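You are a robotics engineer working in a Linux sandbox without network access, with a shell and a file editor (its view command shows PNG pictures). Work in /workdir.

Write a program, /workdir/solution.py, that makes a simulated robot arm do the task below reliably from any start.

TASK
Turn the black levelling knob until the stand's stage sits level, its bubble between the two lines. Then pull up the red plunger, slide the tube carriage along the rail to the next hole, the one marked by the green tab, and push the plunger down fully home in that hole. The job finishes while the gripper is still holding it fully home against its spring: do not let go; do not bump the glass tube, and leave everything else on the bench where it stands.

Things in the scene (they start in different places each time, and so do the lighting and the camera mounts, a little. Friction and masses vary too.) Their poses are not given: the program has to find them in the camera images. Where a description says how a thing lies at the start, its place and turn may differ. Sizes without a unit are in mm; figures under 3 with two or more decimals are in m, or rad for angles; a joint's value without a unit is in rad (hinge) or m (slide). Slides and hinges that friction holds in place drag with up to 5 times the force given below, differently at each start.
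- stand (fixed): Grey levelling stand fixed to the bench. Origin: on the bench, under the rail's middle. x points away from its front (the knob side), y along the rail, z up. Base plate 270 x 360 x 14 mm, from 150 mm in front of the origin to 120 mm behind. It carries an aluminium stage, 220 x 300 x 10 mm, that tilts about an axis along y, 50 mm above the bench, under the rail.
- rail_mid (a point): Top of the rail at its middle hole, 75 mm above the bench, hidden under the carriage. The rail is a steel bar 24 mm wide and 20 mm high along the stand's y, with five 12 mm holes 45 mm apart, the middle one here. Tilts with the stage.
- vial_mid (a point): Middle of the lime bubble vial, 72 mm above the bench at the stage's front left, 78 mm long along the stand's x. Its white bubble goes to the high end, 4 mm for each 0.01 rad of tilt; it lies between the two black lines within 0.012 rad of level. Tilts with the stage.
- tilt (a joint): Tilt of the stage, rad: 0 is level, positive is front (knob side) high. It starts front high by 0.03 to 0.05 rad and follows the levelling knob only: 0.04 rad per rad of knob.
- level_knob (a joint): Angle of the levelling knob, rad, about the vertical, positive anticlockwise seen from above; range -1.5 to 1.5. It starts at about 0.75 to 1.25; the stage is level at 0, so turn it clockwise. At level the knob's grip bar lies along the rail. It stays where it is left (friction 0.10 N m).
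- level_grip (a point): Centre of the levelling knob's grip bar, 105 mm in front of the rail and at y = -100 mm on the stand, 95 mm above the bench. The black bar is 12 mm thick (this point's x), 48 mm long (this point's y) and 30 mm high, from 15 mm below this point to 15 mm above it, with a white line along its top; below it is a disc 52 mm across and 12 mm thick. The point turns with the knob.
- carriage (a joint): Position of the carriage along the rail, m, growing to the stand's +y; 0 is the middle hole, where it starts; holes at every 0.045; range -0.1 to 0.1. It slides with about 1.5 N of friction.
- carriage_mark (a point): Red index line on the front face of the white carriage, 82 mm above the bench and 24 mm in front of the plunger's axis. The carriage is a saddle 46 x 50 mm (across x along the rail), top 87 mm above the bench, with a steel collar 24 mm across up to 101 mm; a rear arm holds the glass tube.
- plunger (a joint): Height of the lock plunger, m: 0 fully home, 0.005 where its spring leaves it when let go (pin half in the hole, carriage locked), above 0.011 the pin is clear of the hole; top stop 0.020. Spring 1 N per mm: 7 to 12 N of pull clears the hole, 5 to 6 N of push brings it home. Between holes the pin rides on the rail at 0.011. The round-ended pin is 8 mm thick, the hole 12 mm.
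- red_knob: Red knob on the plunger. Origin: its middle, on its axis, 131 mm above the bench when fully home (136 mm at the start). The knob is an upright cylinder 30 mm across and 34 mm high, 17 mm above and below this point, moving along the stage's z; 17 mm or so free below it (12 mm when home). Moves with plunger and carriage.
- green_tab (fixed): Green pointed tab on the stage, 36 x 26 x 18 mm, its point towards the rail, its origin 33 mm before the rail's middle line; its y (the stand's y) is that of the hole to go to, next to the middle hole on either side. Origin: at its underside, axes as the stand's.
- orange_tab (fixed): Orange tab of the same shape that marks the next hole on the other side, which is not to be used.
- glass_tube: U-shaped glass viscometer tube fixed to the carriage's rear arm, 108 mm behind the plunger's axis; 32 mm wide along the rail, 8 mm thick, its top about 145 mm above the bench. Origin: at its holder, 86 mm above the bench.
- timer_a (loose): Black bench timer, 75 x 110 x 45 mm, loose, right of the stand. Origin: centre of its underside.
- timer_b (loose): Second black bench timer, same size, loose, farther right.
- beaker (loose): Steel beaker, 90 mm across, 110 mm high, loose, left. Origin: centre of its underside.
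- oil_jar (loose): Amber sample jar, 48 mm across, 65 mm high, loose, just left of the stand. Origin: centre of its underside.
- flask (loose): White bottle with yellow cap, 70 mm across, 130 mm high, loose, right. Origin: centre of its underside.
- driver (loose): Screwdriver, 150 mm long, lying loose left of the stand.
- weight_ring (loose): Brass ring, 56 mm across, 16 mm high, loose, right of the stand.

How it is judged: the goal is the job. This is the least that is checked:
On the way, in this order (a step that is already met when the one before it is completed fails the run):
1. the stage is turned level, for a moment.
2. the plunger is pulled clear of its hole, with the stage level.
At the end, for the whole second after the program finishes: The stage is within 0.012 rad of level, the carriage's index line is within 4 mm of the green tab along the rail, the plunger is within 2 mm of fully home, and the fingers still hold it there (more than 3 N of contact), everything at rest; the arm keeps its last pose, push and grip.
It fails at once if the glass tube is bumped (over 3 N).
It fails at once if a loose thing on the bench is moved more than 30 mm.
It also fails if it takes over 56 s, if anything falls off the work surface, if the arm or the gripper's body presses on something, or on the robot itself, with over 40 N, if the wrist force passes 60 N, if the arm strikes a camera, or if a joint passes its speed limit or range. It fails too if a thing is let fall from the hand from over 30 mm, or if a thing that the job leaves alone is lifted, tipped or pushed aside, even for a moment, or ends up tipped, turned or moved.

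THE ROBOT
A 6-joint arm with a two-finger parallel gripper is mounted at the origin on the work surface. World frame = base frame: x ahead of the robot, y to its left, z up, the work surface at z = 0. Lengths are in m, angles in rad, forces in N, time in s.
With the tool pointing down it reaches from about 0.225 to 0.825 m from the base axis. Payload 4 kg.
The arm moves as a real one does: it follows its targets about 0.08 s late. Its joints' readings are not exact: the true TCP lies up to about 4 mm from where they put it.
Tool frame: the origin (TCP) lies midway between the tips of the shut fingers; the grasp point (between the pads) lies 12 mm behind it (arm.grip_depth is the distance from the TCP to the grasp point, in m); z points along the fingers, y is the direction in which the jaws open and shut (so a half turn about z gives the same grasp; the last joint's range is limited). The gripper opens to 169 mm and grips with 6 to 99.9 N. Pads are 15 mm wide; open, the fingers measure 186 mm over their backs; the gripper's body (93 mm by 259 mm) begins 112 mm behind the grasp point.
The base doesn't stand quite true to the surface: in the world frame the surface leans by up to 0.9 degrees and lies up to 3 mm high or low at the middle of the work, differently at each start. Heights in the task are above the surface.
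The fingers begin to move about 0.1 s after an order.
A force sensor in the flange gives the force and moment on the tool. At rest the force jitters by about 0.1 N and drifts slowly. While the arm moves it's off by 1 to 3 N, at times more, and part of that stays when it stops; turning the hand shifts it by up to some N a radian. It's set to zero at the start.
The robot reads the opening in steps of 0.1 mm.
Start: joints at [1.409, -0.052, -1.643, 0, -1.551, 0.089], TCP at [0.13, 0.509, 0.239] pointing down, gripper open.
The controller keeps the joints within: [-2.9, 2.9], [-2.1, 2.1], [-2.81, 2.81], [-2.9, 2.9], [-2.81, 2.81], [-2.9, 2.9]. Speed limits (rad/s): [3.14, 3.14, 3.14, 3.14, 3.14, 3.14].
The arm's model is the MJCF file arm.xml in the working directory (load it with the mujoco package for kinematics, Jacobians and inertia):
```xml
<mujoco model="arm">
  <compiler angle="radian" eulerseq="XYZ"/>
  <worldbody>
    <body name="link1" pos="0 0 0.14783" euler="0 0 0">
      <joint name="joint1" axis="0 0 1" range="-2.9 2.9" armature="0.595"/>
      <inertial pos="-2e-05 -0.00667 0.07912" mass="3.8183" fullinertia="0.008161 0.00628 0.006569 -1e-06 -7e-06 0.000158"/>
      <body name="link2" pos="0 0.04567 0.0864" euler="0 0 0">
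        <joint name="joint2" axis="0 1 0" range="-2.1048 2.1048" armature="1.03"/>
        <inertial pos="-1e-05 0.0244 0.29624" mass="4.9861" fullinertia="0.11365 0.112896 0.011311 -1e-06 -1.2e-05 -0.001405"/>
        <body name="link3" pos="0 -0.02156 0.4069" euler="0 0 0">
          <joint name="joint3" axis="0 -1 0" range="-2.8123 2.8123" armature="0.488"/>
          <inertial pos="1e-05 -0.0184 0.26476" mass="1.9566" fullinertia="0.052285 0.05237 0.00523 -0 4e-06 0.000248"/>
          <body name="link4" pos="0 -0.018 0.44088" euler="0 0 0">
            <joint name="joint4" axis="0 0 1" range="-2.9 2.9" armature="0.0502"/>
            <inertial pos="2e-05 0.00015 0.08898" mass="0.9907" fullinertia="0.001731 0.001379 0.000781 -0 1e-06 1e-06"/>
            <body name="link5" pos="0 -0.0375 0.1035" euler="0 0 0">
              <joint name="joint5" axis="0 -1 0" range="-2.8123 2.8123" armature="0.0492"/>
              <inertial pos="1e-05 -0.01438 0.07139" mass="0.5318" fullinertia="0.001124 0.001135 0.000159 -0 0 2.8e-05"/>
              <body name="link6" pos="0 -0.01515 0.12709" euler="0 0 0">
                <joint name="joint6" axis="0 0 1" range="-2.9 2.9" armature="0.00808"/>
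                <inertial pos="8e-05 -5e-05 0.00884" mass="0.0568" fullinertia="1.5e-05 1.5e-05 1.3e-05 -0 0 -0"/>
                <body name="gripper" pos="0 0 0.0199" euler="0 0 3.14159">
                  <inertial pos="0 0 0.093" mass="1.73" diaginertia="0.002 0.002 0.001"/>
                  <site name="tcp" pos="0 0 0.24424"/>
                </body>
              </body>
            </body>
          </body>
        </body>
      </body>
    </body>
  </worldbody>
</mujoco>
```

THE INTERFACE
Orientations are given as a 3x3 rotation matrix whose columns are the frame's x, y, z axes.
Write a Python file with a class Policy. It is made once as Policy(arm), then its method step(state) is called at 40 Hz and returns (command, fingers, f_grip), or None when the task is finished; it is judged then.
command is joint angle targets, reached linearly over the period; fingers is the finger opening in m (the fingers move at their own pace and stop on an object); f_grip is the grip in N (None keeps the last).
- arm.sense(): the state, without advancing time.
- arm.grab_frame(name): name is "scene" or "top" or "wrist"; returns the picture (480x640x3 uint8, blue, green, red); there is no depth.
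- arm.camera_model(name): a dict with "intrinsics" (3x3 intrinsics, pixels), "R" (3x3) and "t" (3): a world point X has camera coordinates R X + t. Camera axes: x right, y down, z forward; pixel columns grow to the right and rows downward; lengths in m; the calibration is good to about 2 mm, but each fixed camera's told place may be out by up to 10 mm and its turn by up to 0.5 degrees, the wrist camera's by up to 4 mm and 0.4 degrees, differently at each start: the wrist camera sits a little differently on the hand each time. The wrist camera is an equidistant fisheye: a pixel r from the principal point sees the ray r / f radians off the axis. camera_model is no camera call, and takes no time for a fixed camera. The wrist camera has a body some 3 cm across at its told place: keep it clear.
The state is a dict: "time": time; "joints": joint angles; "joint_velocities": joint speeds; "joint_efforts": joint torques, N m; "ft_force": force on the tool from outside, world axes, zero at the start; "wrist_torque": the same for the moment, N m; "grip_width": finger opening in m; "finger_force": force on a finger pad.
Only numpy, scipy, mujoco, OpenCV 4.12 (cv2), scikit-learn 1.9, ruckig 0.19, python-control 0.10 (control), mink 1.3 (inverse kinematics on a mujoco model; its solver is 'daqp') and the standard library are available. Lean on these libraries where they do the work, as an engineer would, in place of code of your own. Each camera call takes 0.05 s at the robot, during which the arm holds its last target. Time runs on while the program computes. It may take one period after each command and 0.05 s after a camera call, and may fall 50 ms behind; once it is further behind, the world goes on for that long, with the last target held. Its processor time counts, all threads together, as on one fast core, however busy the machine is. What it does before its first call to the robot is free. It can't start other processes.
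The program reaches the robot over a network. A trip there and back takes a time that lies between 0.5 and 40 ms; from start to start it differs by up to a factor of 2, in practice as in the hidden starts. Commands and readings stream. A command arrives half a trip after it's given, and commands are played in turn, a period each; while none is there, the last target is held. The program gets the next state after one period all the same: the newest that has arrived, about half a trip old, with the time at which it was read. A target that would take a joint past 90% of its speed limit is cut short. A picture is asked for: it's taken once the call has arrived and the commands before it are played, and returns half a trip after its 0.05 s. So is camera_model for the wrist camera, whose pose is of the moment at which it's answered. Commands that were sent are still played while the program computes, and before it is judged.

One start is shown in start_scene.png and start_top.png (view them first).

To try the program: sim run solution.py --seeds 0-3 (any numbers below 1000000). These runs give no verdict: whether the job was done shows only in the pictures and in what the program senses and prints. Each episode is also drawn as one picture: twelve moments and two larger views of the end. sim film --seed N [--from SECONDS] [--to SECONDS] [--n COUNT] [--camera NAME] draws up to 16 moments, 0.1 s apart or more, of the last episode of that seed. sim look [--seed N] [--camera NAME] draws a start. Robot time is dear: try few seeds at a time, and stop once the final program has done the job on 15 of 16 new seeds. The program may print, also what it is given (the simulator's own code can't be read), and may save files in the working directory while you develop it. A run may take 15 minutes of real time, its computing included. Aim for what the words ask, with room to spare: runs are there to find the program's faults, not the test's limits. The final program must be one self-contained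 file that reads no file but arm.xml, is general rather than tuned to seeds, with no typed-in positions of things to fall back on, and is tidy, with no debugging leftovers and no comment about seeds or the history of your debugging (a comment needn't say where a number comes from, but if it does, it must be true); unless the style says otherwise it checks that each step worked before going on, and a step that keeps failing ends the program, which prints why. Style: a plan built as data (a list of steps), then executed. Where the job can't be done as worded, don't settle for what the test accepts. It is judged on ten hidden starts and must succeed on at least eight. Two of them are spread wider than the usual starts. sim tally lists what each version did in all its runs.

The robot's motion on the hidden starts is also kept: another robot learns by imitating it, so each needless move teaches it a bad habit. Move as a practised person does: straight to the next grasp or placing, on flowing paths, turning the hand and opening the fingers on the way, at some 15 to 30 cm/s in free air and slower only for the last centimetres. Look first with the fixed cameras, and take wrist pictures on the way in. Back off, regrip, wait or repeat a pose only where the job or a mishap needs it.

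View /workdir/start_scene.png

View /workdir/start_top.png

```bash
cd /workdir; ls -la; cat arm.xml | head -5; sim --help; sim run --help; sim look --help; sim film --help; nproc
```

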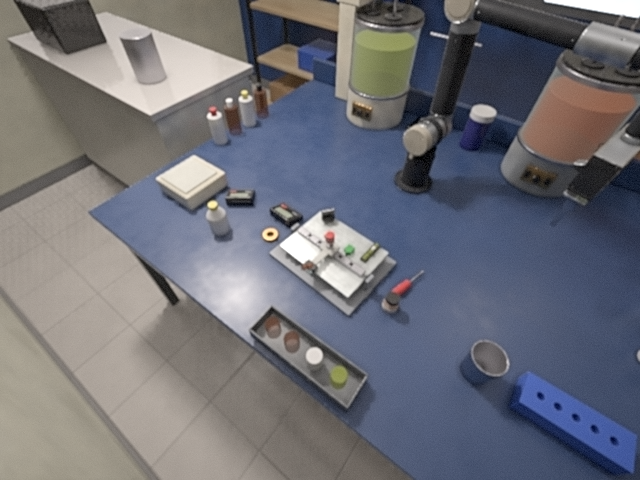

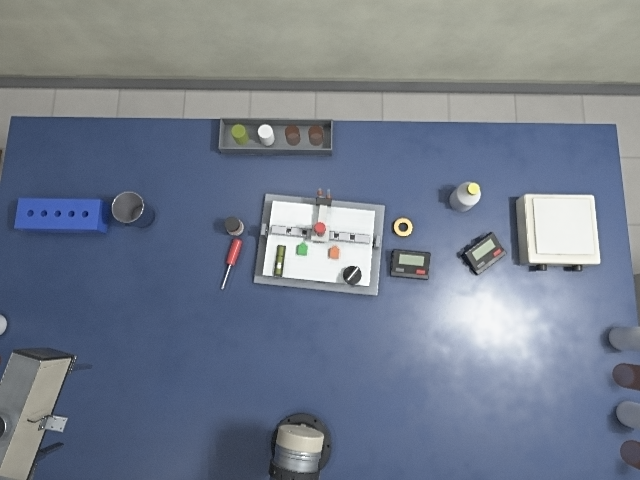

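```text
total 804
drwxr-xr-x  3 agent agent   4096 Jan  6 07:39 .
drwxr-xr-x 23 root  root    4096 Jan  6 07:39 ..
-rw-r--r--  1 agent agent   2086 Jan  1  1970 arm.xml
drwxr-xr-x  2 agent agent   4096 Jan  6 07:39 pics
-rw-r--r--  1 agent agent 445181 Jan  1  1970 start_scene.png
-rw-r--r--  1 agent agent 359844 Jan  1  1970 start_top.png
<mujoco model="arm">
  <compiler angle="radian" eulerseq="XYZ"/>
  <worldbody>
    <body name="link1" pos="0 0 0.14783" euler="0 0 0">
      <joint name="joint1" axis="0 0 1" range="-2.9 2.9" armature="0.595"/>
usage: sim [-h] {run,look,film,tally} ...

positional arguments:
  {run,look,film,tally}

options:
  -h, --help            show this help message and exit
usage: sim run [-h] [--seeds SEEDS] [--film] program

positional arguments:
  program

options:
  -h, --help     show this help message and exit
  --seeds SEEDS
  --film
usage: sim look [-h] [--seed SEED] [--camera CAMERA]

options:
  -h, --help       show this help message and exit
  --seed SEED
  --camera CAMERA
usage: sim film [-h] [--seed SEED] [--from START] [--to STOP] [--n N]
                [--camera CAMERA]

options:
  -h, --help       show this help message and exit
  --seed SEED
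  --from START
  --to STOP
  --n N
  --camera CAMERA
4
```

```bash
cd /workdir; for s in 0 1 2 3 4 5; do sim look --seed $s --camera top; done; sim look --seed 0 --camera wrist; ls pics; python -c "
import cv2
im=cv2.imread('start_top.png')[170:310,230:410]
cv2.imwrite('/tmp/a.png',cv2.resize(im,None,fx=6,fy=6,interpolation=cv2.INTER_CUBIC))
im=cv2.imread('start_scene.png')[190:330,250:430]
cv2.imwrite('/tmp/b.png',cv2.resize(im,None,fx=6,fy=6,interpolation=cv2.INTER_CUBIC))"
```

View /tmp/a.png

View /tmp/b.png

```text
picture: /workdir/pics/look_1.png
picture: /workdir/pics/look_2.png
picture: /workdir/pics/look_3.png
picture: /workdir/pics/look_4.png
picture: /workdir/pics/look_5.png
picture: /workdir/pics/look_6.png
picture: /workdir/pics/look_7.png
look_1.png
look_2.png
look_3.png
look_4.png
look_5.png
look_6.png
look_7.png
```

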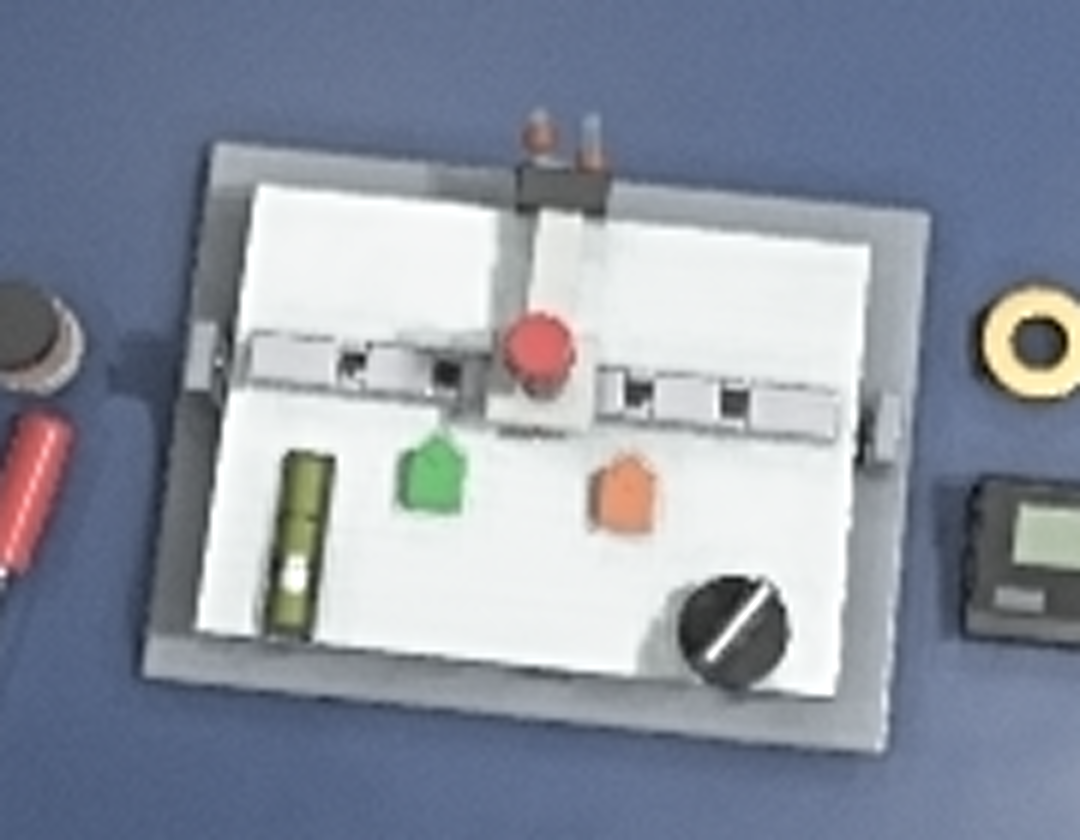

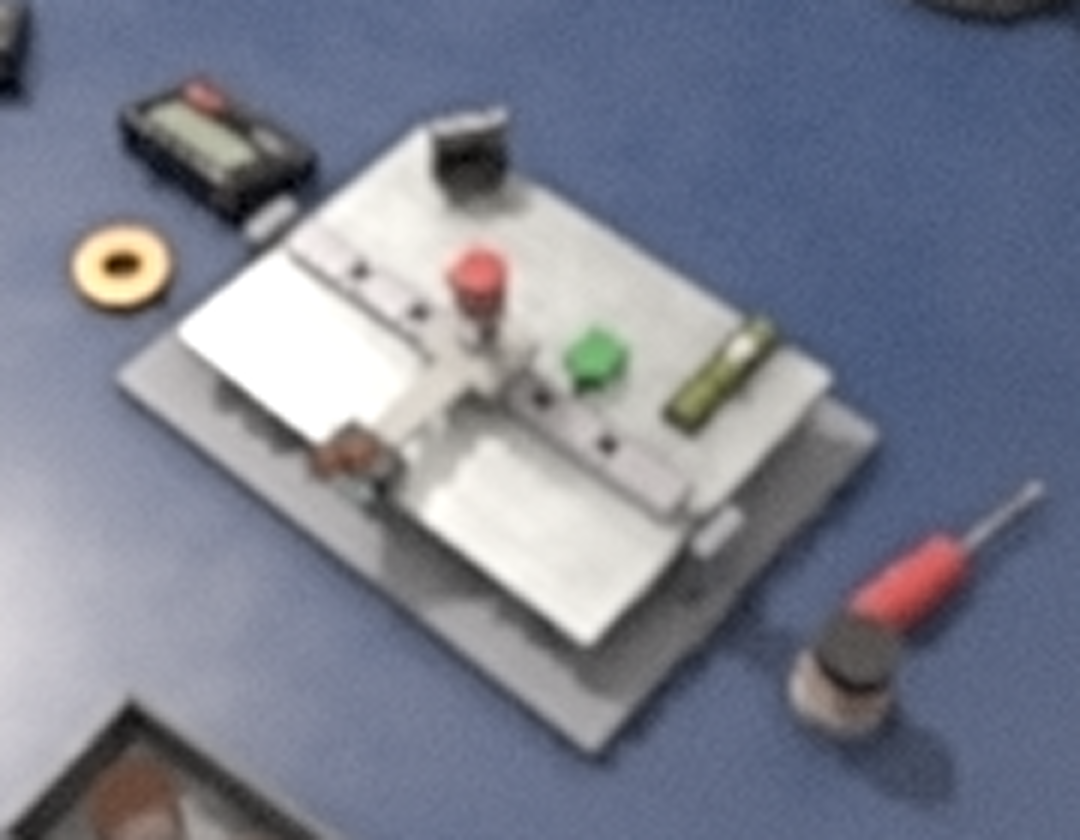

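```bash
cd /workdir; python -c "
import cv2,numpy as np
ims=[cv2.imread(f'pics/look_{i}.png') for i in range(1,7)]
print(ims[0].shape)
cv2.imwrite('/tmp/a.png',np.vstack([np.hstack(ims[:3]),np.hstack(ims[3:])]))"
```

View /tmp/a.png

View /workdir/pics/look_7.png

```text
(480, 640, 3)
```

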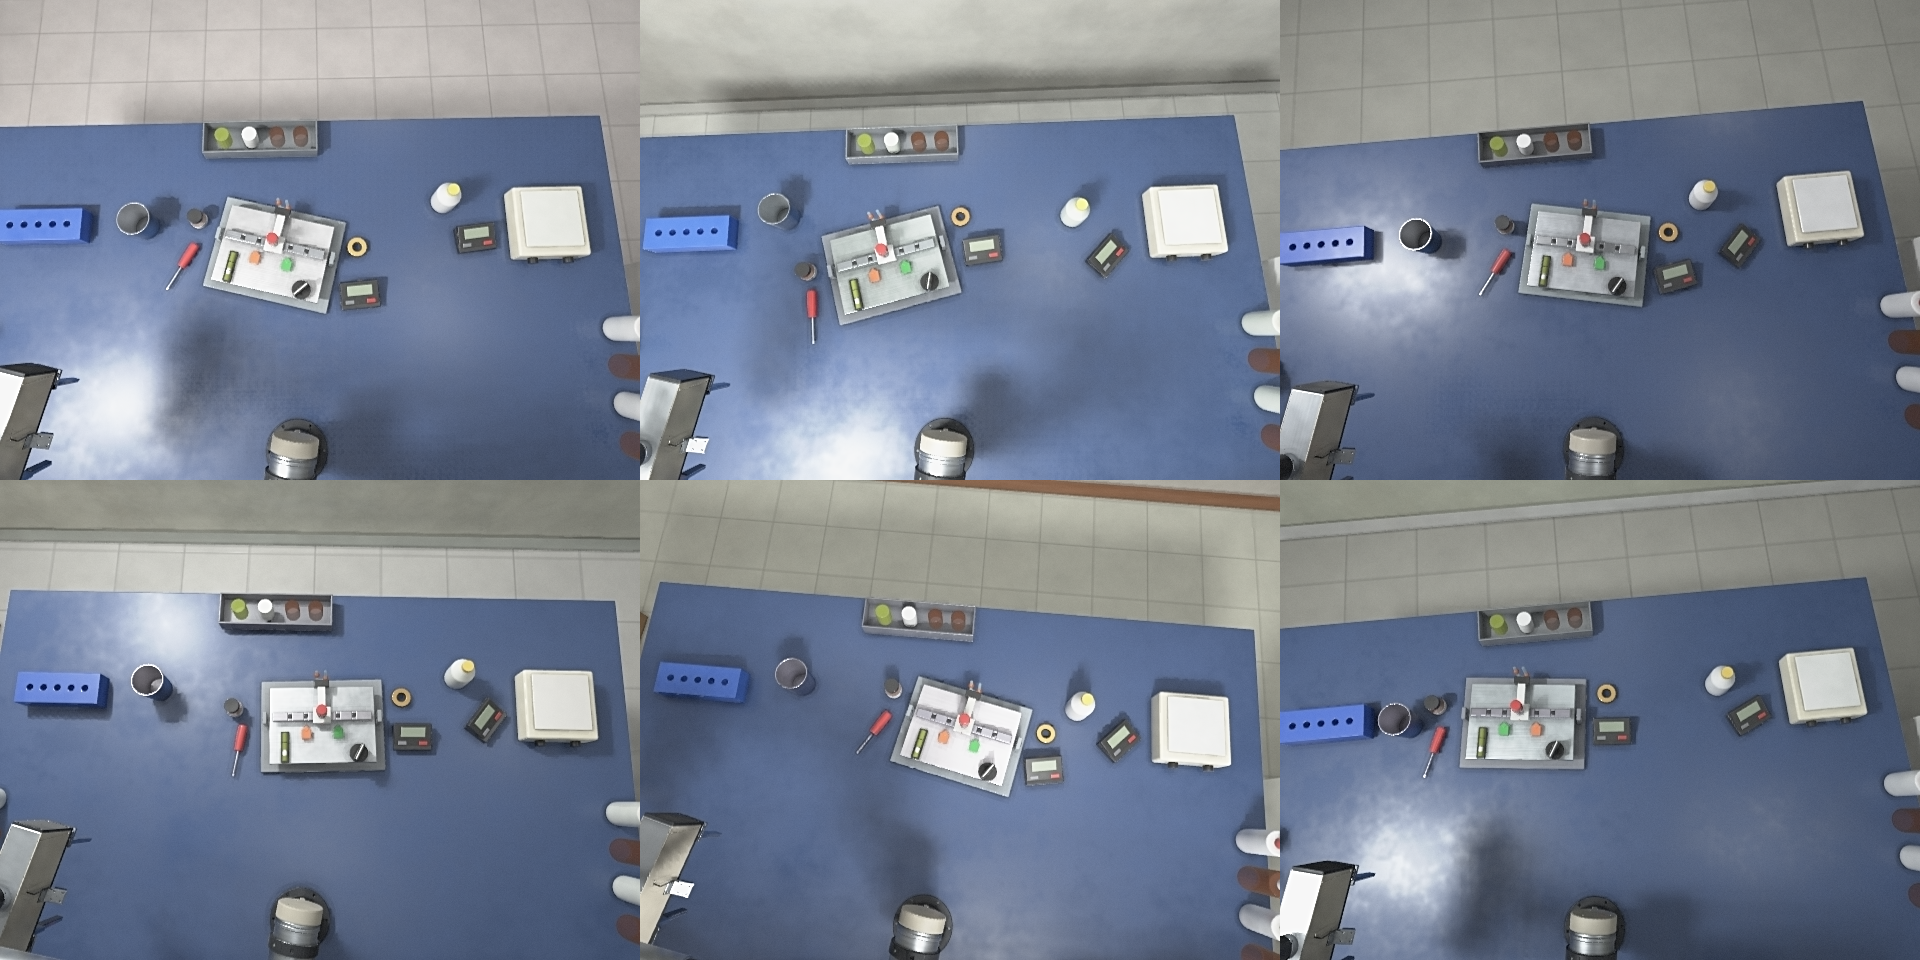

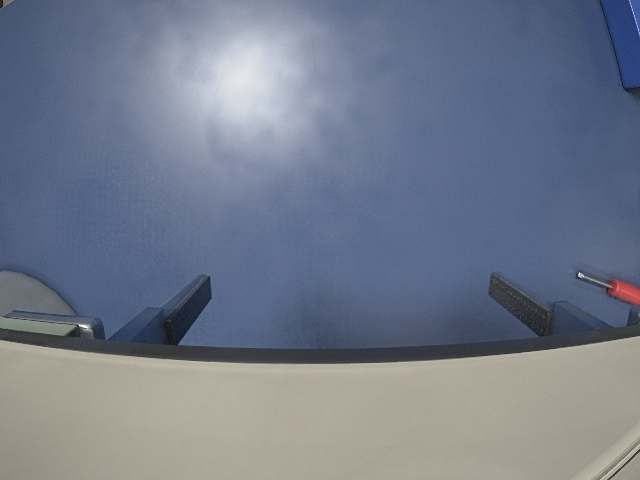

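```bash
cd /workdir; mkdir -p dev; cat > dev/probe0.py <<'E'
import numpy as np, pickle, time
class Policy:
    def __init__(s, arm): s.arm=arm
    def step(s, st):
        a=s.arm; d={'st':st}
        for n in ('top','scene','wrist'):
            d[n]=(a.grab_frame(n),a.camera_model(n)); print(n,d[n][1],a.sense()['time'])
        print(st, [x for x in dir(a) if not x.startswith('_')], a.grip_depth)
        pickle.dump(d,open('dev/p0.pkl','wb'))
        return None
E
sim run dev/probe0.py --seeds 0; python - <<'E'
import pickle,mujoco,numpy as np
np.set_printoptions(precision=4,suppress=True)
d=pickle.load(open('/workdir/dev/p0.pkl','rb'))
m=mujoco.MjModel.from_xml_path('/workdir/arm.xml');D=mujoco.MjData(m);D.qpos[:]=d['st']['joints'];mujoco.mj_kinematics(m,D)
p=D.site_xpos[0];R=D.site_xmat[0].reshape(3,3);print(p,R)
for n in ('top','scene','wrist'):
    c=d[n][1];Rc=np.array(c['R']);C=-Rc.T@c['t'];print(n,C)
print(R.T@(C-p),R.T@Rc.T)
E
```

```text
seed 0: ran (1.56 s)
  peaks (forces smoothed over 0.04 s; joint_speed as a share of its limit): {'wrist_N': 0.02, 'joint_speed': 0.0}
  printed:
    top {'intrinsics': array([[459.86814661,   0.        , 322.56840214],
           [  0.        , 459.86814661, 232.2574885 ],
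           [  0.        ,   0.        ,   1.        ]]), 'R': array([[-0.02650595, -0.99958982, -0.01084526],
           [-0.97718699,  0.02819577, -0.21050082],
           [ 0.21072026,  0.00501832, -0.97753352]]), 't': array([-0.06417099,  0.58819274,  1.22862975])} 0.0667
    scene {'intrinsics': array([[319.23409918,   0.        , 318.5536331 ],
           [  0.        , 319.23409918, 240.21833911],
           [  0.        ,   0.        ,   1.        ]]), 'R': array([[-0.57716338,  0.81643736,  0.0176767 ],
           [ 0.64416475,  0.46846989, -0.60463852],
           [-0.50193048, -0.3375885 , -0.79630384]]), 't': array([ 0.37222215, -0.27011462,  1.39800976])} 0.15
    wrist {'intrinsics': array([[401.11267622,   0.        , 316.3158133 ],
           [  0.        , 401.11267622, 244.65634446],
           [  0.        ,   0.        ,   1.        ]]), 'R': array([[ 0.9687007 , -0.24821858, -0.00254671],
           [-0.24262163, -0.9489271 ,  0.20167327],
           [-0.05247569, -0.19474315, -0.97944954]]), 't': array([0.02149452, 0.4872043 , 0.5719764 ])} 0.25
    {'time': 0.0, 'joints': array([ 1.40859534, -0.05252658, -1.64532797,  0.00351489, -1.54920237,
            0.08867235]), 'joint_velocities': array([ 1.78906940e-03, -3.33053469e-04, -1.10456120e-03, -3.09628854e-04,
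           -5.67943680e-04,  9.18058208e-05]), 'joint_efforts': array([  1.64323886, -24.78502043,  22.12315319,  -1.35618103,
            -0.05444101,   0.10292512]), 'ft_force': array([0., 0., 0.]), 'wrist_torque': array([-4.05936164e-05, -5.71165152e-04,  3.45503740e-04]), 'finger_force': 0.0, 'grip_width': 0.1691} ['PlanningError', 'camera_model', 'grab_frame', 'grip_depth', 'sense'] 0.0115
1 run
[0.129  0.5086 0.2372] [[ 0.2483  0.9687 -0.0035]
 [ 0.9687 -0.2483  0.0002]
 [-0.0007 -0.0035 -1.    ]]
top [ 0.3142 -0.0869  1.3241]
scene [1.0905 0.2946 0.9433]
wrist [0.1274 0.579  0.462 ]
[ 0.0677 -0.0198 -0.2248] [[ 0.0001 -0.9796 -0.201 ]
 [ 1.     -0.0001  0.0009]
 [-0.0009 -0.201   0.9796]]
```

```bash
cd /workdir; python - <<'E'
import cv2,numpy as np,pickle
ims=[cv2.imread(f'pics/look_{i}.png') for i in range(1,7)]+[cv2.imread('start_top.png')]
out=[]
for im in ims:
    hsv=cv2.cvtColor(cv2.GaussianBlur(im,(0,0),0.7),cv2.COLOR_BGR2HSV)
    h,s,v=[hsv[...,i].astype(int) for i in range(3)]
    res=[]
    for n,m in dict(g=(h>50)&(h<85)&(s>70)&(v>60),o=(h>=6)&(h<18)&(s>80)&(v>100),r=((h<6)|(h>168))&(s>90)&(v>70),l=(h>25)&(h<48)&(s>70)).items():
        k,lab,st,c=cv2.connectedComponentsWithStats(m.astype(np.uint8))
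        print(n,[(tuple(c[i].round().astype(int).tolist()),int(st[i,4]),np.median(hsv[lab==i],0).astype(int).tolist()) for i in range(1,k) if st[i,4]>25 and 180<c[i][0]<420 and c[i][1]>170])
    print()
d=pickle.load(open('dev/p0.pkl','rb'))
c=d['top'][1]
def bp(u,v,z):
    R=c['R'];C=-R.T@c['t'];r=R.T@np.linalg.inv(c['intrinsics'])@[u,v,1];return C+r*(z-C[2])/r[2]
print(bp(272,239,.136),bp(301,289,.11),bp(255,258,.066),bp(287,264,.066),bp(231,266,.072))
E
```

```text
g [((286, 264), 79, [62, 90, 212])]
o [((255, 257), 89, [11, 102, 232])]
r [((272, 238), 75, [0, 117, 214]), ((188, 255), 221, [177, 125, 208])]
l [((231, 260), 86, [35, 83, 150])]

g [((265, 267), 93, [63, 87, 208])]
o [((234, 275), 93, [11, 104, 229])]
r [((241, 248), 70, [1, 113, 226])]
l [((215, 289), 113, [36, 86, 162])]

g [((320, 263), 86, [64, 90, 162])]
o [((288, 259), 90, [8, 106, 202])]
r [((305, 238), 65, [0, 117, 164]), ((221, 261), 183, [178, 115, 159])]
l [((265, 265), 64, [36, 82, 123])]

g [((338, 252), 69, [63, 90, 145])]
o [((306, 253), 86, [10, 104, 221])]
r [((321, 230), 71, [0, 116, 198]), ((241, 258), 201, [177, 117, 187])]
l [((285, 261), 79, [36, 80, 133])]

g [((334, 266), 64, [62, 90, 214])]
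o [((303, 256), 80, [11, 104, 229])]
r [((241, 242), 217, [176, 122, 181]), ((324, 238), 72, [0, 113, 216])]
l [((281, 258), 96, [35, 84, 151])]

g [((224, 249), 99, [64, 91, 187])]
o [((256, 249), 93, [9, 107, 210])]
r [((236, 225), 77, [0, 118, 188])]
l [((202, 257), 80, [37, 84, 132])]

g [((302, 249), 75, [63, 90, 185])]
o [((334, 252), 76, [10, 106, 216])]
r [((319, 228), 78, [0, 112, 200]), ((234, 251), 224, [176, 112, 178])]
l [((280, 254), 73, [36, 81, 133])]

[0.55595675 0.05303586 0.136     ] [ 0.42480485 -0.0198572   0.11      ] [0.51787173 0.10858803 0.066     ] [0.49862833 0.02007737 0.066     ] [0.49653206 0.17359429 0.072     ]
```

```bash
cd /workdir; cat > dev/probe1.py <<'E'
import numpy as np, pickle, time, cv2, mujoco, mink, itertools
from ruckig import Ruckig, InputParameter, OutputParameter, Result, Synchronization
from scipy.optimize import least_squares
DT=.025
def Rz(a): c,s=np.cos(a),np.sin(a); return np.array([[c,-s,0],[s,c,0],[0,0,1]])
def down(y): return Rz(y)@np.diag([1.,-1,-1])
def blobs(im):
    hsv=cv2.cvtColor(cv2.GaussianBlur(im,(0,0),0.7),cv2.COLOR_BGR2HSV)
    h,s,v=[hsv[...,i].astype(int) for i in range(3)];o={}
    for n,m in dict(g=(h>50)&(h<85)&(s>60)&(v>60),o=(h>=6)&(h<18)&(s>70)&(v>100),r=((h<6)|(h>168))&(s>80)&(v>70)).items():
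        k,lab,st,c=cv2.connectedComponentsWithStats(m.astype(np.uint8))
        o[n]=[c[i] for i in range(1,k) if 30<st[i,4]<190]
    return o
def bp(c,uv,z):
    R=c['R'];C=-R.T@c['t'];r=R.T@np.linalg.inv(c['intrinsics'])@[*uv,1];return C+r*(z-C[2])/r[2]
class Policy:
    def __init__(s, arm):
        s.arm=arm; s.m=mujoco.MjModel.from_xml_path('arm.xml'); s.cfg=mink.Configuration(s.m)
        s.task=mink.FrameTask('tcp','site',1.,1.); s.g=s.run(); s.log=[]; s.pics=[]
    def ik(s,p):
        s.task.set_target(mink.SE3.from_rotation_and_translation(mink.SO3.from_matrix(down(p[3])),np.array(p[:3])))
        for _ in range(3): s.cfg.integrate_inplace(mink.solve_ik(s.cfg,[s.task],1.,'daqp',1e-9,limits=[]),1.)
        return s.cfg.q.copy()
    def step(s, st):
        s.st=st
        r=next(s.g,None)
        if r is None: pickle.dump((s.log,s.pics),open(f'dev/p1_{int(abs(s.o[0])*1e4)}.pkl','wb')); print(int(abs(s.o[0])*1e4))
        else: s.log.append((st,np.array(s.inp.current_position),r))
        return r
    def pic(s,n):
        t0=s.arm.sense(); im=s.arm.grab_frame(n); t1=s.arm.sense(); c=s.arm.camera_model(n); t2=s.arm.sense()
        s.pics.append((n,im,c,t0,t1,t2)); return im,c
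    def go(s,p,v=.28,blend=0):
        i=s.inp; i.target_position=list(p); i.max_velocity=[v,v,v,1.5]
        while True:
            r=s.otg.update(i,s.out); s.out.pass_to_input(i)
            yield s.ik(i.current_position),s.w,s.f
            if r==Result.Finished or np.linalg.norm(np.array(i.current_position)[:3]-p[:3])<blend: break
    def hold(s,t):
        for _ in range(int(t/DT)): yield s.ik(s.inp.current_position),s.w,s.f
    def run(s):
        s.cfg.update(s.st['joints']); T=s.cfg.get_transform_frame_to_world('tcp','site').as_matrix()
        s.otg=Ruckig(4,DT); s.inp=i=InputParameter(4); s.out=OutputParameter(4)
        i.current_position=[*T[:3,3],np.arctan2(T[1,0],T[0,0])]; i.max_acceleration=[.8,.8,.8,4]; i.max_jerk=[5,5,5,25]; i.synchronization=Synchronization.Phase
        s.pic('wrist'); s.pic('scene'); im,c=s.pic('top'); b=blobs(im); best=None
        for g,o,r in itertools.product(b['g'],b['o'],b['r']):
            G,O,R=bp(c,g,.066),bp(c,o,.066),bp(c,r,.136); M=(G+O)/2
            e=abs(np.linalg.norm(G-O)-.09)+abs(np.linalg.norm((R-M)[:2])-.049)
            if best is None or e<best[0]: best=(e,G,O,R,M)
        e,G,O,R,M=best; d=(G-O)*np.sign((G-O)[1]); yaw=np.arctan2(d[1],d[0])-np.pi/2
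        s.o=o=R*[1,1,0]-Rz(yaw)@[.003,0,0]; print(e,o,yaw)
        K=o+Rz(yaw)@[-.105,-.1,0]; s.w=.05; s.f=20
        a=yaw+1-np.pi/2
        yield from s.go(np.array([K[0],K[1],.18,a]),blend=.015); s.pic('wrist')
        yield from s.go(np.array([K[0],K[1],.18,a])); yield from s.hold(.4); s.pic('wrist')
        yield from s.go(np.array([K[0],K[1],.135,yaw-np.pi/2])); yield from s.hold(.4); s.pic('wrist'); s.pic('top'); s.pic('scene')
        yield from s.go(np.array([K[0],K[1],.19,yaw-np.pi/2]),blend=.02)
        yield from s.go(np.array([o[0],o[1],.19,yaw-np.pi/2])); yield from s.hold(.4); s.pic('wrist')
E
sim run dev/probe1.py --seeds 0-1; ls dev pics
```

```text
seed 0: ran (8.37 s)
  peaks (forces smoothed over 0.04 s; joint_speed as a share of its limit): {'wrist_N': 3.65, 'joint_speed': 0.48}
  printed:
    0.0037110124927199964 [0.55702593 0.05435244 0.        ] -0.24897360442720995
    5570
seed 1: ran (8.02 s)
  peaks (forces smoothed over 0.04 s; joint_speed as a share of its limit): {'wrist_N': 3.92, 'joint_speed': 0.48}
  printed:
    0.004641895542173882 [0.52431761 0.15946456 0.        ] 0.2240737386039433
    5243
seed 0 drawn, picture: /workdir/pics/film_3_0.png
seed 1 drawn, picture: /workdir/pics/film_3_1.png
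2 run
dev:
p0.pkl
p1_5243.pkl
p1_5570.pkl
probe0.py
probe1.py

pics:
film_3_0.png
film_3_1.png
look_1.png
look_2.png
look_3.png
look_4.png
look_5.png
look_6.png
look_7.png
```

```bash
cd /workdir; cat > dev/an1.py <<'E'
import pickle,mujoco,numpy as np,cv2
from scipy.spatial.transform import Rotation as Ro
np.set_printoptions(precision=4,suppress=True,linewidth=160)
m=mujoco.MjModel.from_xml_path('/workdir/arm.xml');D=mujoco.MjData(m)
def fk(q):
    D.qpos[:]=q;mujoco.mj_kinematics(m,D);return D.site_xpos[0].copy(),D.site_xmat[0].reshape(3,3).copy()
rows=[]
for f in ('5570','5243'):
    log,pics=pickle.load(open(f'dev/p1_{f}.pkl','rb'))
    for n,im,c,t0,t1,t2 in pics:
        if n=='wrist':
            p,R=fk(t2['joints']);C=-c['R'].T@c['t']
            print(t0['time'],t1['time'],t2['time'],p,R.T@(C-p),Ro.from_matrix(R.T@c['R'].T).as_rotvec(),t2['grip_width'])
    rows.append(np.hstack([p[1] for p in pics if p[0]=='wrist'][2:]))
    for st,p,r in log[::8]:
        print(round(st['time'],3),p,(fk(st['joints'])[0]-p[:3])*1e3,st['ft_force'].round(1),st['grip_width'])
cv2.imwrite('/tmp/a.png',np.vstack(rows))
E
python dev/an1.py
```

View /tmp/a.png

View /workdir/pics/film_3_0.png

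```text
0.0 0.0667 0.1 [0.1289 0.5086 0.2372] [ 0.0677 -0.0197 -0.2248] [-0.1596 -0.1582  1.565 ] 0.1691
2.4 2.4833 2.5083 [ 0.4218 -0.0057  0.18  ] [ 0.0672 -0.0199 -0.2249] [-0.1596 -0.158   1.5635] 0.05
3.1583 3.2333 3.2667 [ 0.4309 -0.0158  0.18  ] [ 0.0677 -0.0197 -0.2248] [-0.1596 -0.1581  1.565 ] 0.05
4.8917 4.975 5.0 [ 0.4307 -0.0167  0.1351] [ 0.0677 -0.0197 -0.2248] [-0.1596 -0.1582  1.565 ] 0.05
6.9583 7.0333 7.0667 [0.5571 0.0548 0.19  ] [ 0.0677 -0.0197 -0.2248] [-0.1596 -0.1582  1.565 ] 0.05
0.0 [0.129  0.5086 0.2372 1.3198] [-0.0075  0.013   0.0014] [0. 0. 0.] 0.1691
0.45 [0.1343 0.4993 0.2362 1.2821] [-6.2792  8.4005  0.7251] [0.2 0.7 0.3] 0.1588
0.65 [0.1566 0.4605 0.2319 1.1239] [-17.3833  26.9179   2.7271] [-0.8  2.7  0.4] 0.1105
0.85 [0.1885 0.405  0.2259 0.8978] [-20.6444  34.1915   3.8487] [ 2.1 -1.2  0.2] 0.0601
1.05 [0.2206 0.349  0.2198 0.6697] [-20.025   34.8277   4.1093] [ 3.2 -1.2 -0.1] 0.0502
1.25 [0.2528 0.293  0.2137 0.4416] [-19.6867  34.9366   4.1728] [ 4.  -2.6  0.1] 0.05
1.45 [0.285  0.237  0.2076 0.2135] [-19.3537  35.057    4.202 ] [ 5.  -5.  -0.3] 0.05
1.65 [ 0.3171  0.181   0.2015 -0.0146] [-19.4179  34.7573   4.2153] [ 6.3 -4.4  0.5] 0.05
1.85 [ 0.3493  0.125   0.1954 -0.2427] [-19.5612  34.5944   4.6514] [ 6.7 -7.5 -0.4] 0.05
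2.05 [ 0.3814  0.069   0.1893 -0.4709] [-21.0893  33.995    2.5924] [ 6.7 -9.2 -0.2] 0.05
2.25 [ 0.412   0.0157  0.1835 -0.6877] [-19.5294  31.6339   2.199 ] [  5.3 -10.7   0.7] 0.05
2.558 [ 0.4286 -0.0132  0.1804 -0.8056] [-6.0669  6.4155 -0.3299] [  4.  -12.   -0.1] 0.05
2.758 [ 0.4306 -0.0167  0.18   -0.8198] [-0.608   0.5056 -0.0945] [  4.4 -12.1  -0.5] 0.05
2.958 [ 0.4306 -0.0167  0.18   -0.8198] [ 0.0874 -0.1132 -0.032 ] [  3.9 -12.2  -0.1] 0.05
3.158 [ 0.4306 -0.0167  0.18   -0.8198] [0.2525 0.8896 0.0017] [  4.  -12.7  -0.8] 0.05
3.467 [ 0.4306 -0.0167  0.1779 -0.8661] [0.2849 1.0103 2.0339] [  3.4 -12.4  -0.1] 0.05
3.667 [ 0.4306 -0.0167  0.1691 -1.0616] [1.472  0.8405 8.4459] [  3.  -13.1   0.5] 0.05
3.867 [ 0.4306 -0.0167  0.1559 -1.356 ] [ 1.781   0.8091 10.5417] [  2.2 -13.9  -0.2] 0.05
4.067 [ 0.4306 -0.0167  0.1431 -1.6395] [1.766  0.7952 9.7727] [ -0.3 -15.1   1.4] 0.05
4.267 [ 0.4306 -0.0167  0.136  -1.7968] [1.6916 0.7863 5.8107] [ -2.  -15.4  -0. ] 0.05
4.467 [ 0.4306 -0.0167  0.135  -1.8198] [1.673  0.7669 2.4889] [ -2.7 -14.7   0. ] 0.05
4.667 [ 0.4306 -0.0167  0.135  -1.8198] [0.7528 0.3483 0.9908] [ -3.1 -15.2  -0. ] 0.05
4.867 [ 0.4306 -0.0167  0.135  -1.8198] [0.2167 0.0451 0.2963] [ -3.1 -15.    0.4] 0.05
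5.333 [ 0.4306 -0.0167  0.1416 -1.8198] [ 0.0149 -0.083  -6.5904] [ -3.  -15.    0.3] 0.05
5.533 [ 0.4306 -0.0167  0.1695 -1.8198] [ -1.9198  -0.2115 -20.331 ] [ -2.9 -15.1  -1.3] 0.05
5.733 [ 0.4351 -0.0123  0.1889 -1.8198] [-3.9423 -4.4501 -8.7202] [ -2.5 -15.6   2. ] 0.05
5.933 [ 0.4662  0.0073  0.19   -1.8198] [-22.9195 -14.0038   1.1586] [ -4.2 -15.5   0.6] 0.05
6.133 [ 0.5165  0.0282  0.19   -1.8198] [-31.673  -12.3234   0.9476] [ -4.4 -15.8   0.1] 0.05
6.333 [ 0.5508  0.0483  0.19   -1.8198] [-17.1004 -11.412    0.5116] [ -2.4 -15.5   0.5] 0.05
6.533 [ 0.557   0.0544  0.19   -1.8198] [-1.572  -1.1289  0.132 ] [ -2.6 -14.7  -0.1] 0.05
6.733 [ 0.557   0.0544  0.19   -1.8198] [0.1109 0.4195 0.2449] [ -3.1 -14.9   0.1] 0.05
6.933 [ 0.557   0.0544  0.19   -1.8198] [0.1036 0.4191 0.1925] [ -3.3 -14.8   0. ] 0.05
0.0 0.0583 0.075 [0.1281 0.5088 0.2372] [ 0.0677 -0.0197 -0.2248] [-0.1596 -0.1582  1.565 ] 0.1691
2.1583 2.2333 2.25 [0.4338 0.049  0.1802] [ 0.0677 -0.0197 -0.2248] [-0.1596 -0.1582  1.565 ] 0.05
2.9 2.9667 2.9833 [0.4432 0.0382 0.18  ] [ 0.0677 -0.0197 -0.2248] [-0.1596 -0.1582  1.565 ] 0.05
4.6083 4.675 4.6917 [0.4442 0.039  0.1351] [ 0.0677 -0.0197 -0.2248] [-0.1596 -0.1582  1.565 ] 0.05
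6.625 6.7 6.7167 [0.5234 0.1596 0.19  ] [ 0.0677 -0.0197 -0.2248] [-0.1596 -0.1582  1.565 ] 0.05
0.0 [0.1282 0.5088 0.2372 1.3228] [-0.0088  0.013   0.0016] [0. 0. 0.] 0.1691
0.408 [0.1344 0.4995 0.2361 1.29  ] [-7.1816  8.2313  0.8164] [-1.3  1.7  0.6] 0.15710000000000002
0.608 [0.1605 0.4607 0.2313 1.152 ] [-17.936   25.041    2.8991] [-1.   2.3 -0.3] 0.10840000000000001
0.808 [0.1978 0.4052 0.2246 0.955 ] [-21.4036  31.0284   4.0222] [-1.3 -0.2  0.4] 0.0585
1.008 [0.2354 0.3492 0.2178 0.7561] [-20.8006  31.8253   4.2492] [-2.8 -1.1  0.4] 0.050100000000000006
1.208 [0.2731 0.2932 0.211  0.5572] [-20.7197  31.6716   4.3013] [-3.  -0.3 -1.1] 0.05
1.408 [0.3107 0.2372 0.2041 0.3584] [-21.5093  30.6351   4.3215] [-3.4  0.  -0.3] 0.05
1.608 [0.3483 0.1812 0.1973 0.1595] [-21.9922  30.4695   4.3535] [-6.   2.1 -1.7] 0.05
1.808 [ 0.386   0.1252  0.1905 -0.0394] [-22.9229  30.2689   3.4714] [-6.6  1.6  0.4] 0.05
2.008 [ 0.4219  0.0718  0.184  -0.2291] [-22.3125  27.7865   2.3847] [-6.4  1.  -0.7] 0.05
2.3 [ 0.4417  0.0423  0.1804 -0.3337] [-6.8883  5.2487 -0.2254] [-7.1  2.7 -0.5] 0.05
2.5 [ 0.4442  0.0386  0.18   -0.3467] [-0.5381 -0.2319 -0.0999] [-7.3  2.1 -0.1] 0.05
2.7 [ 0.4442  0.0386  0.18   -0.3467] [-0.1429 -0.5988  0.0055] [-7.8  2.1  0. ] 0.05
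2.9 [ 0.4442  0.0386  0.18   -0.3468] [-0.9633 -0.5226  0.0131] [-7.6  2.1 -0.3] 0.05
3.183 [ 0.4442  0.0386  0.1779 -0.393 ] [-0.6291 -0.3454  2.0149] [-7.7  2.1  0. ] 0.05
3.383 [ 0.4442  0.0386  0.1691 -0.5885] [1.4846 0.2003 8.1293] [-7.9  1.4  0.5] 0.05
3.583 [ 0.4442  0.0386  0.1559 -0.883 ] [1.5177 0.6907 9.9821] [-8.5  3.3 -0.8] 0.05
3.783 [ 0.4442  0.0386  0.1431 -1.1664] [1.4581 1.2217 9.2177] [-7.6  5.6  0.6] 0.05
3.983 [ 0.4442  0.0386  0.136  -1.3238] [1.3783 1.2357 5.4834] [-8.2  6.5 -0.1] 0.05
4.183 [ 0.4442  0.0386  0.135  -1.3467] [1.3641 1.2352 2.3939] [-7.4  6.4  0.4] 0.05
4.383 [ 0.4442  0.0386  0.135  -1.3467] [0.5486 1.0755 0.939 ] [-7.7  6.9  0.1] 0.05
4.583 [ 0.4442  0.0386  0.135  -1.3467] [0.1215 0.6181 0.2736] [-7.5  6.6  0.3] 0.05
5.0 [ 0.4442  0.0386  0.1416 -1.3467] [ 0.01   -0.0217 -6.5844] [-7.5  6.4  0.4] 0.05
5.2 [ 0.4442  0.0386  0.1695 -1.3467] [ -1.6265  -0.2537 -19.1478] [-7.5  6.9 -1.1] 0.05
5.4 [ 0.4486  0.0431  0.1889 -1.3467] [-3.8989 -4.2818 -7.766 ] [-8.2  5.6  0.8] 0.05
5.6 [ 0.4714  0.0741  0.19   -1.3467] [-13.6849 -22.2976   1.1741] [-9.   5.7 -0.2] 0.05
5.8 [ 0.4966  0.1231  0.19   -1.3467] [-14.352  -28.9008   0.6843] [-7.3  6.  -0.4] 0.05
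6.0 [ 0.5196  0.1547  0.19   -1.3467] [-11.5592 -13.29     0.5077] [-8.9  6.3  0.4] 0.05
6.2 [ 0.5243  0.1595  0.19   -1.3467] [-0.6327  0.0287  0.1052] [-7.6  7.6  0.2] 0.05
6.4 [ 0.5243  0.1595  0.19   -1.3467] [0.0989 0.6108 0.137 ] [-8.3  6.6  0.2] 0.05
6.6 [ 0.5243  0.1595  0.19   -1.3467] [-0.9612  0.1807  0.1405] [-7.3  6.6 -0.1] 0.05
```

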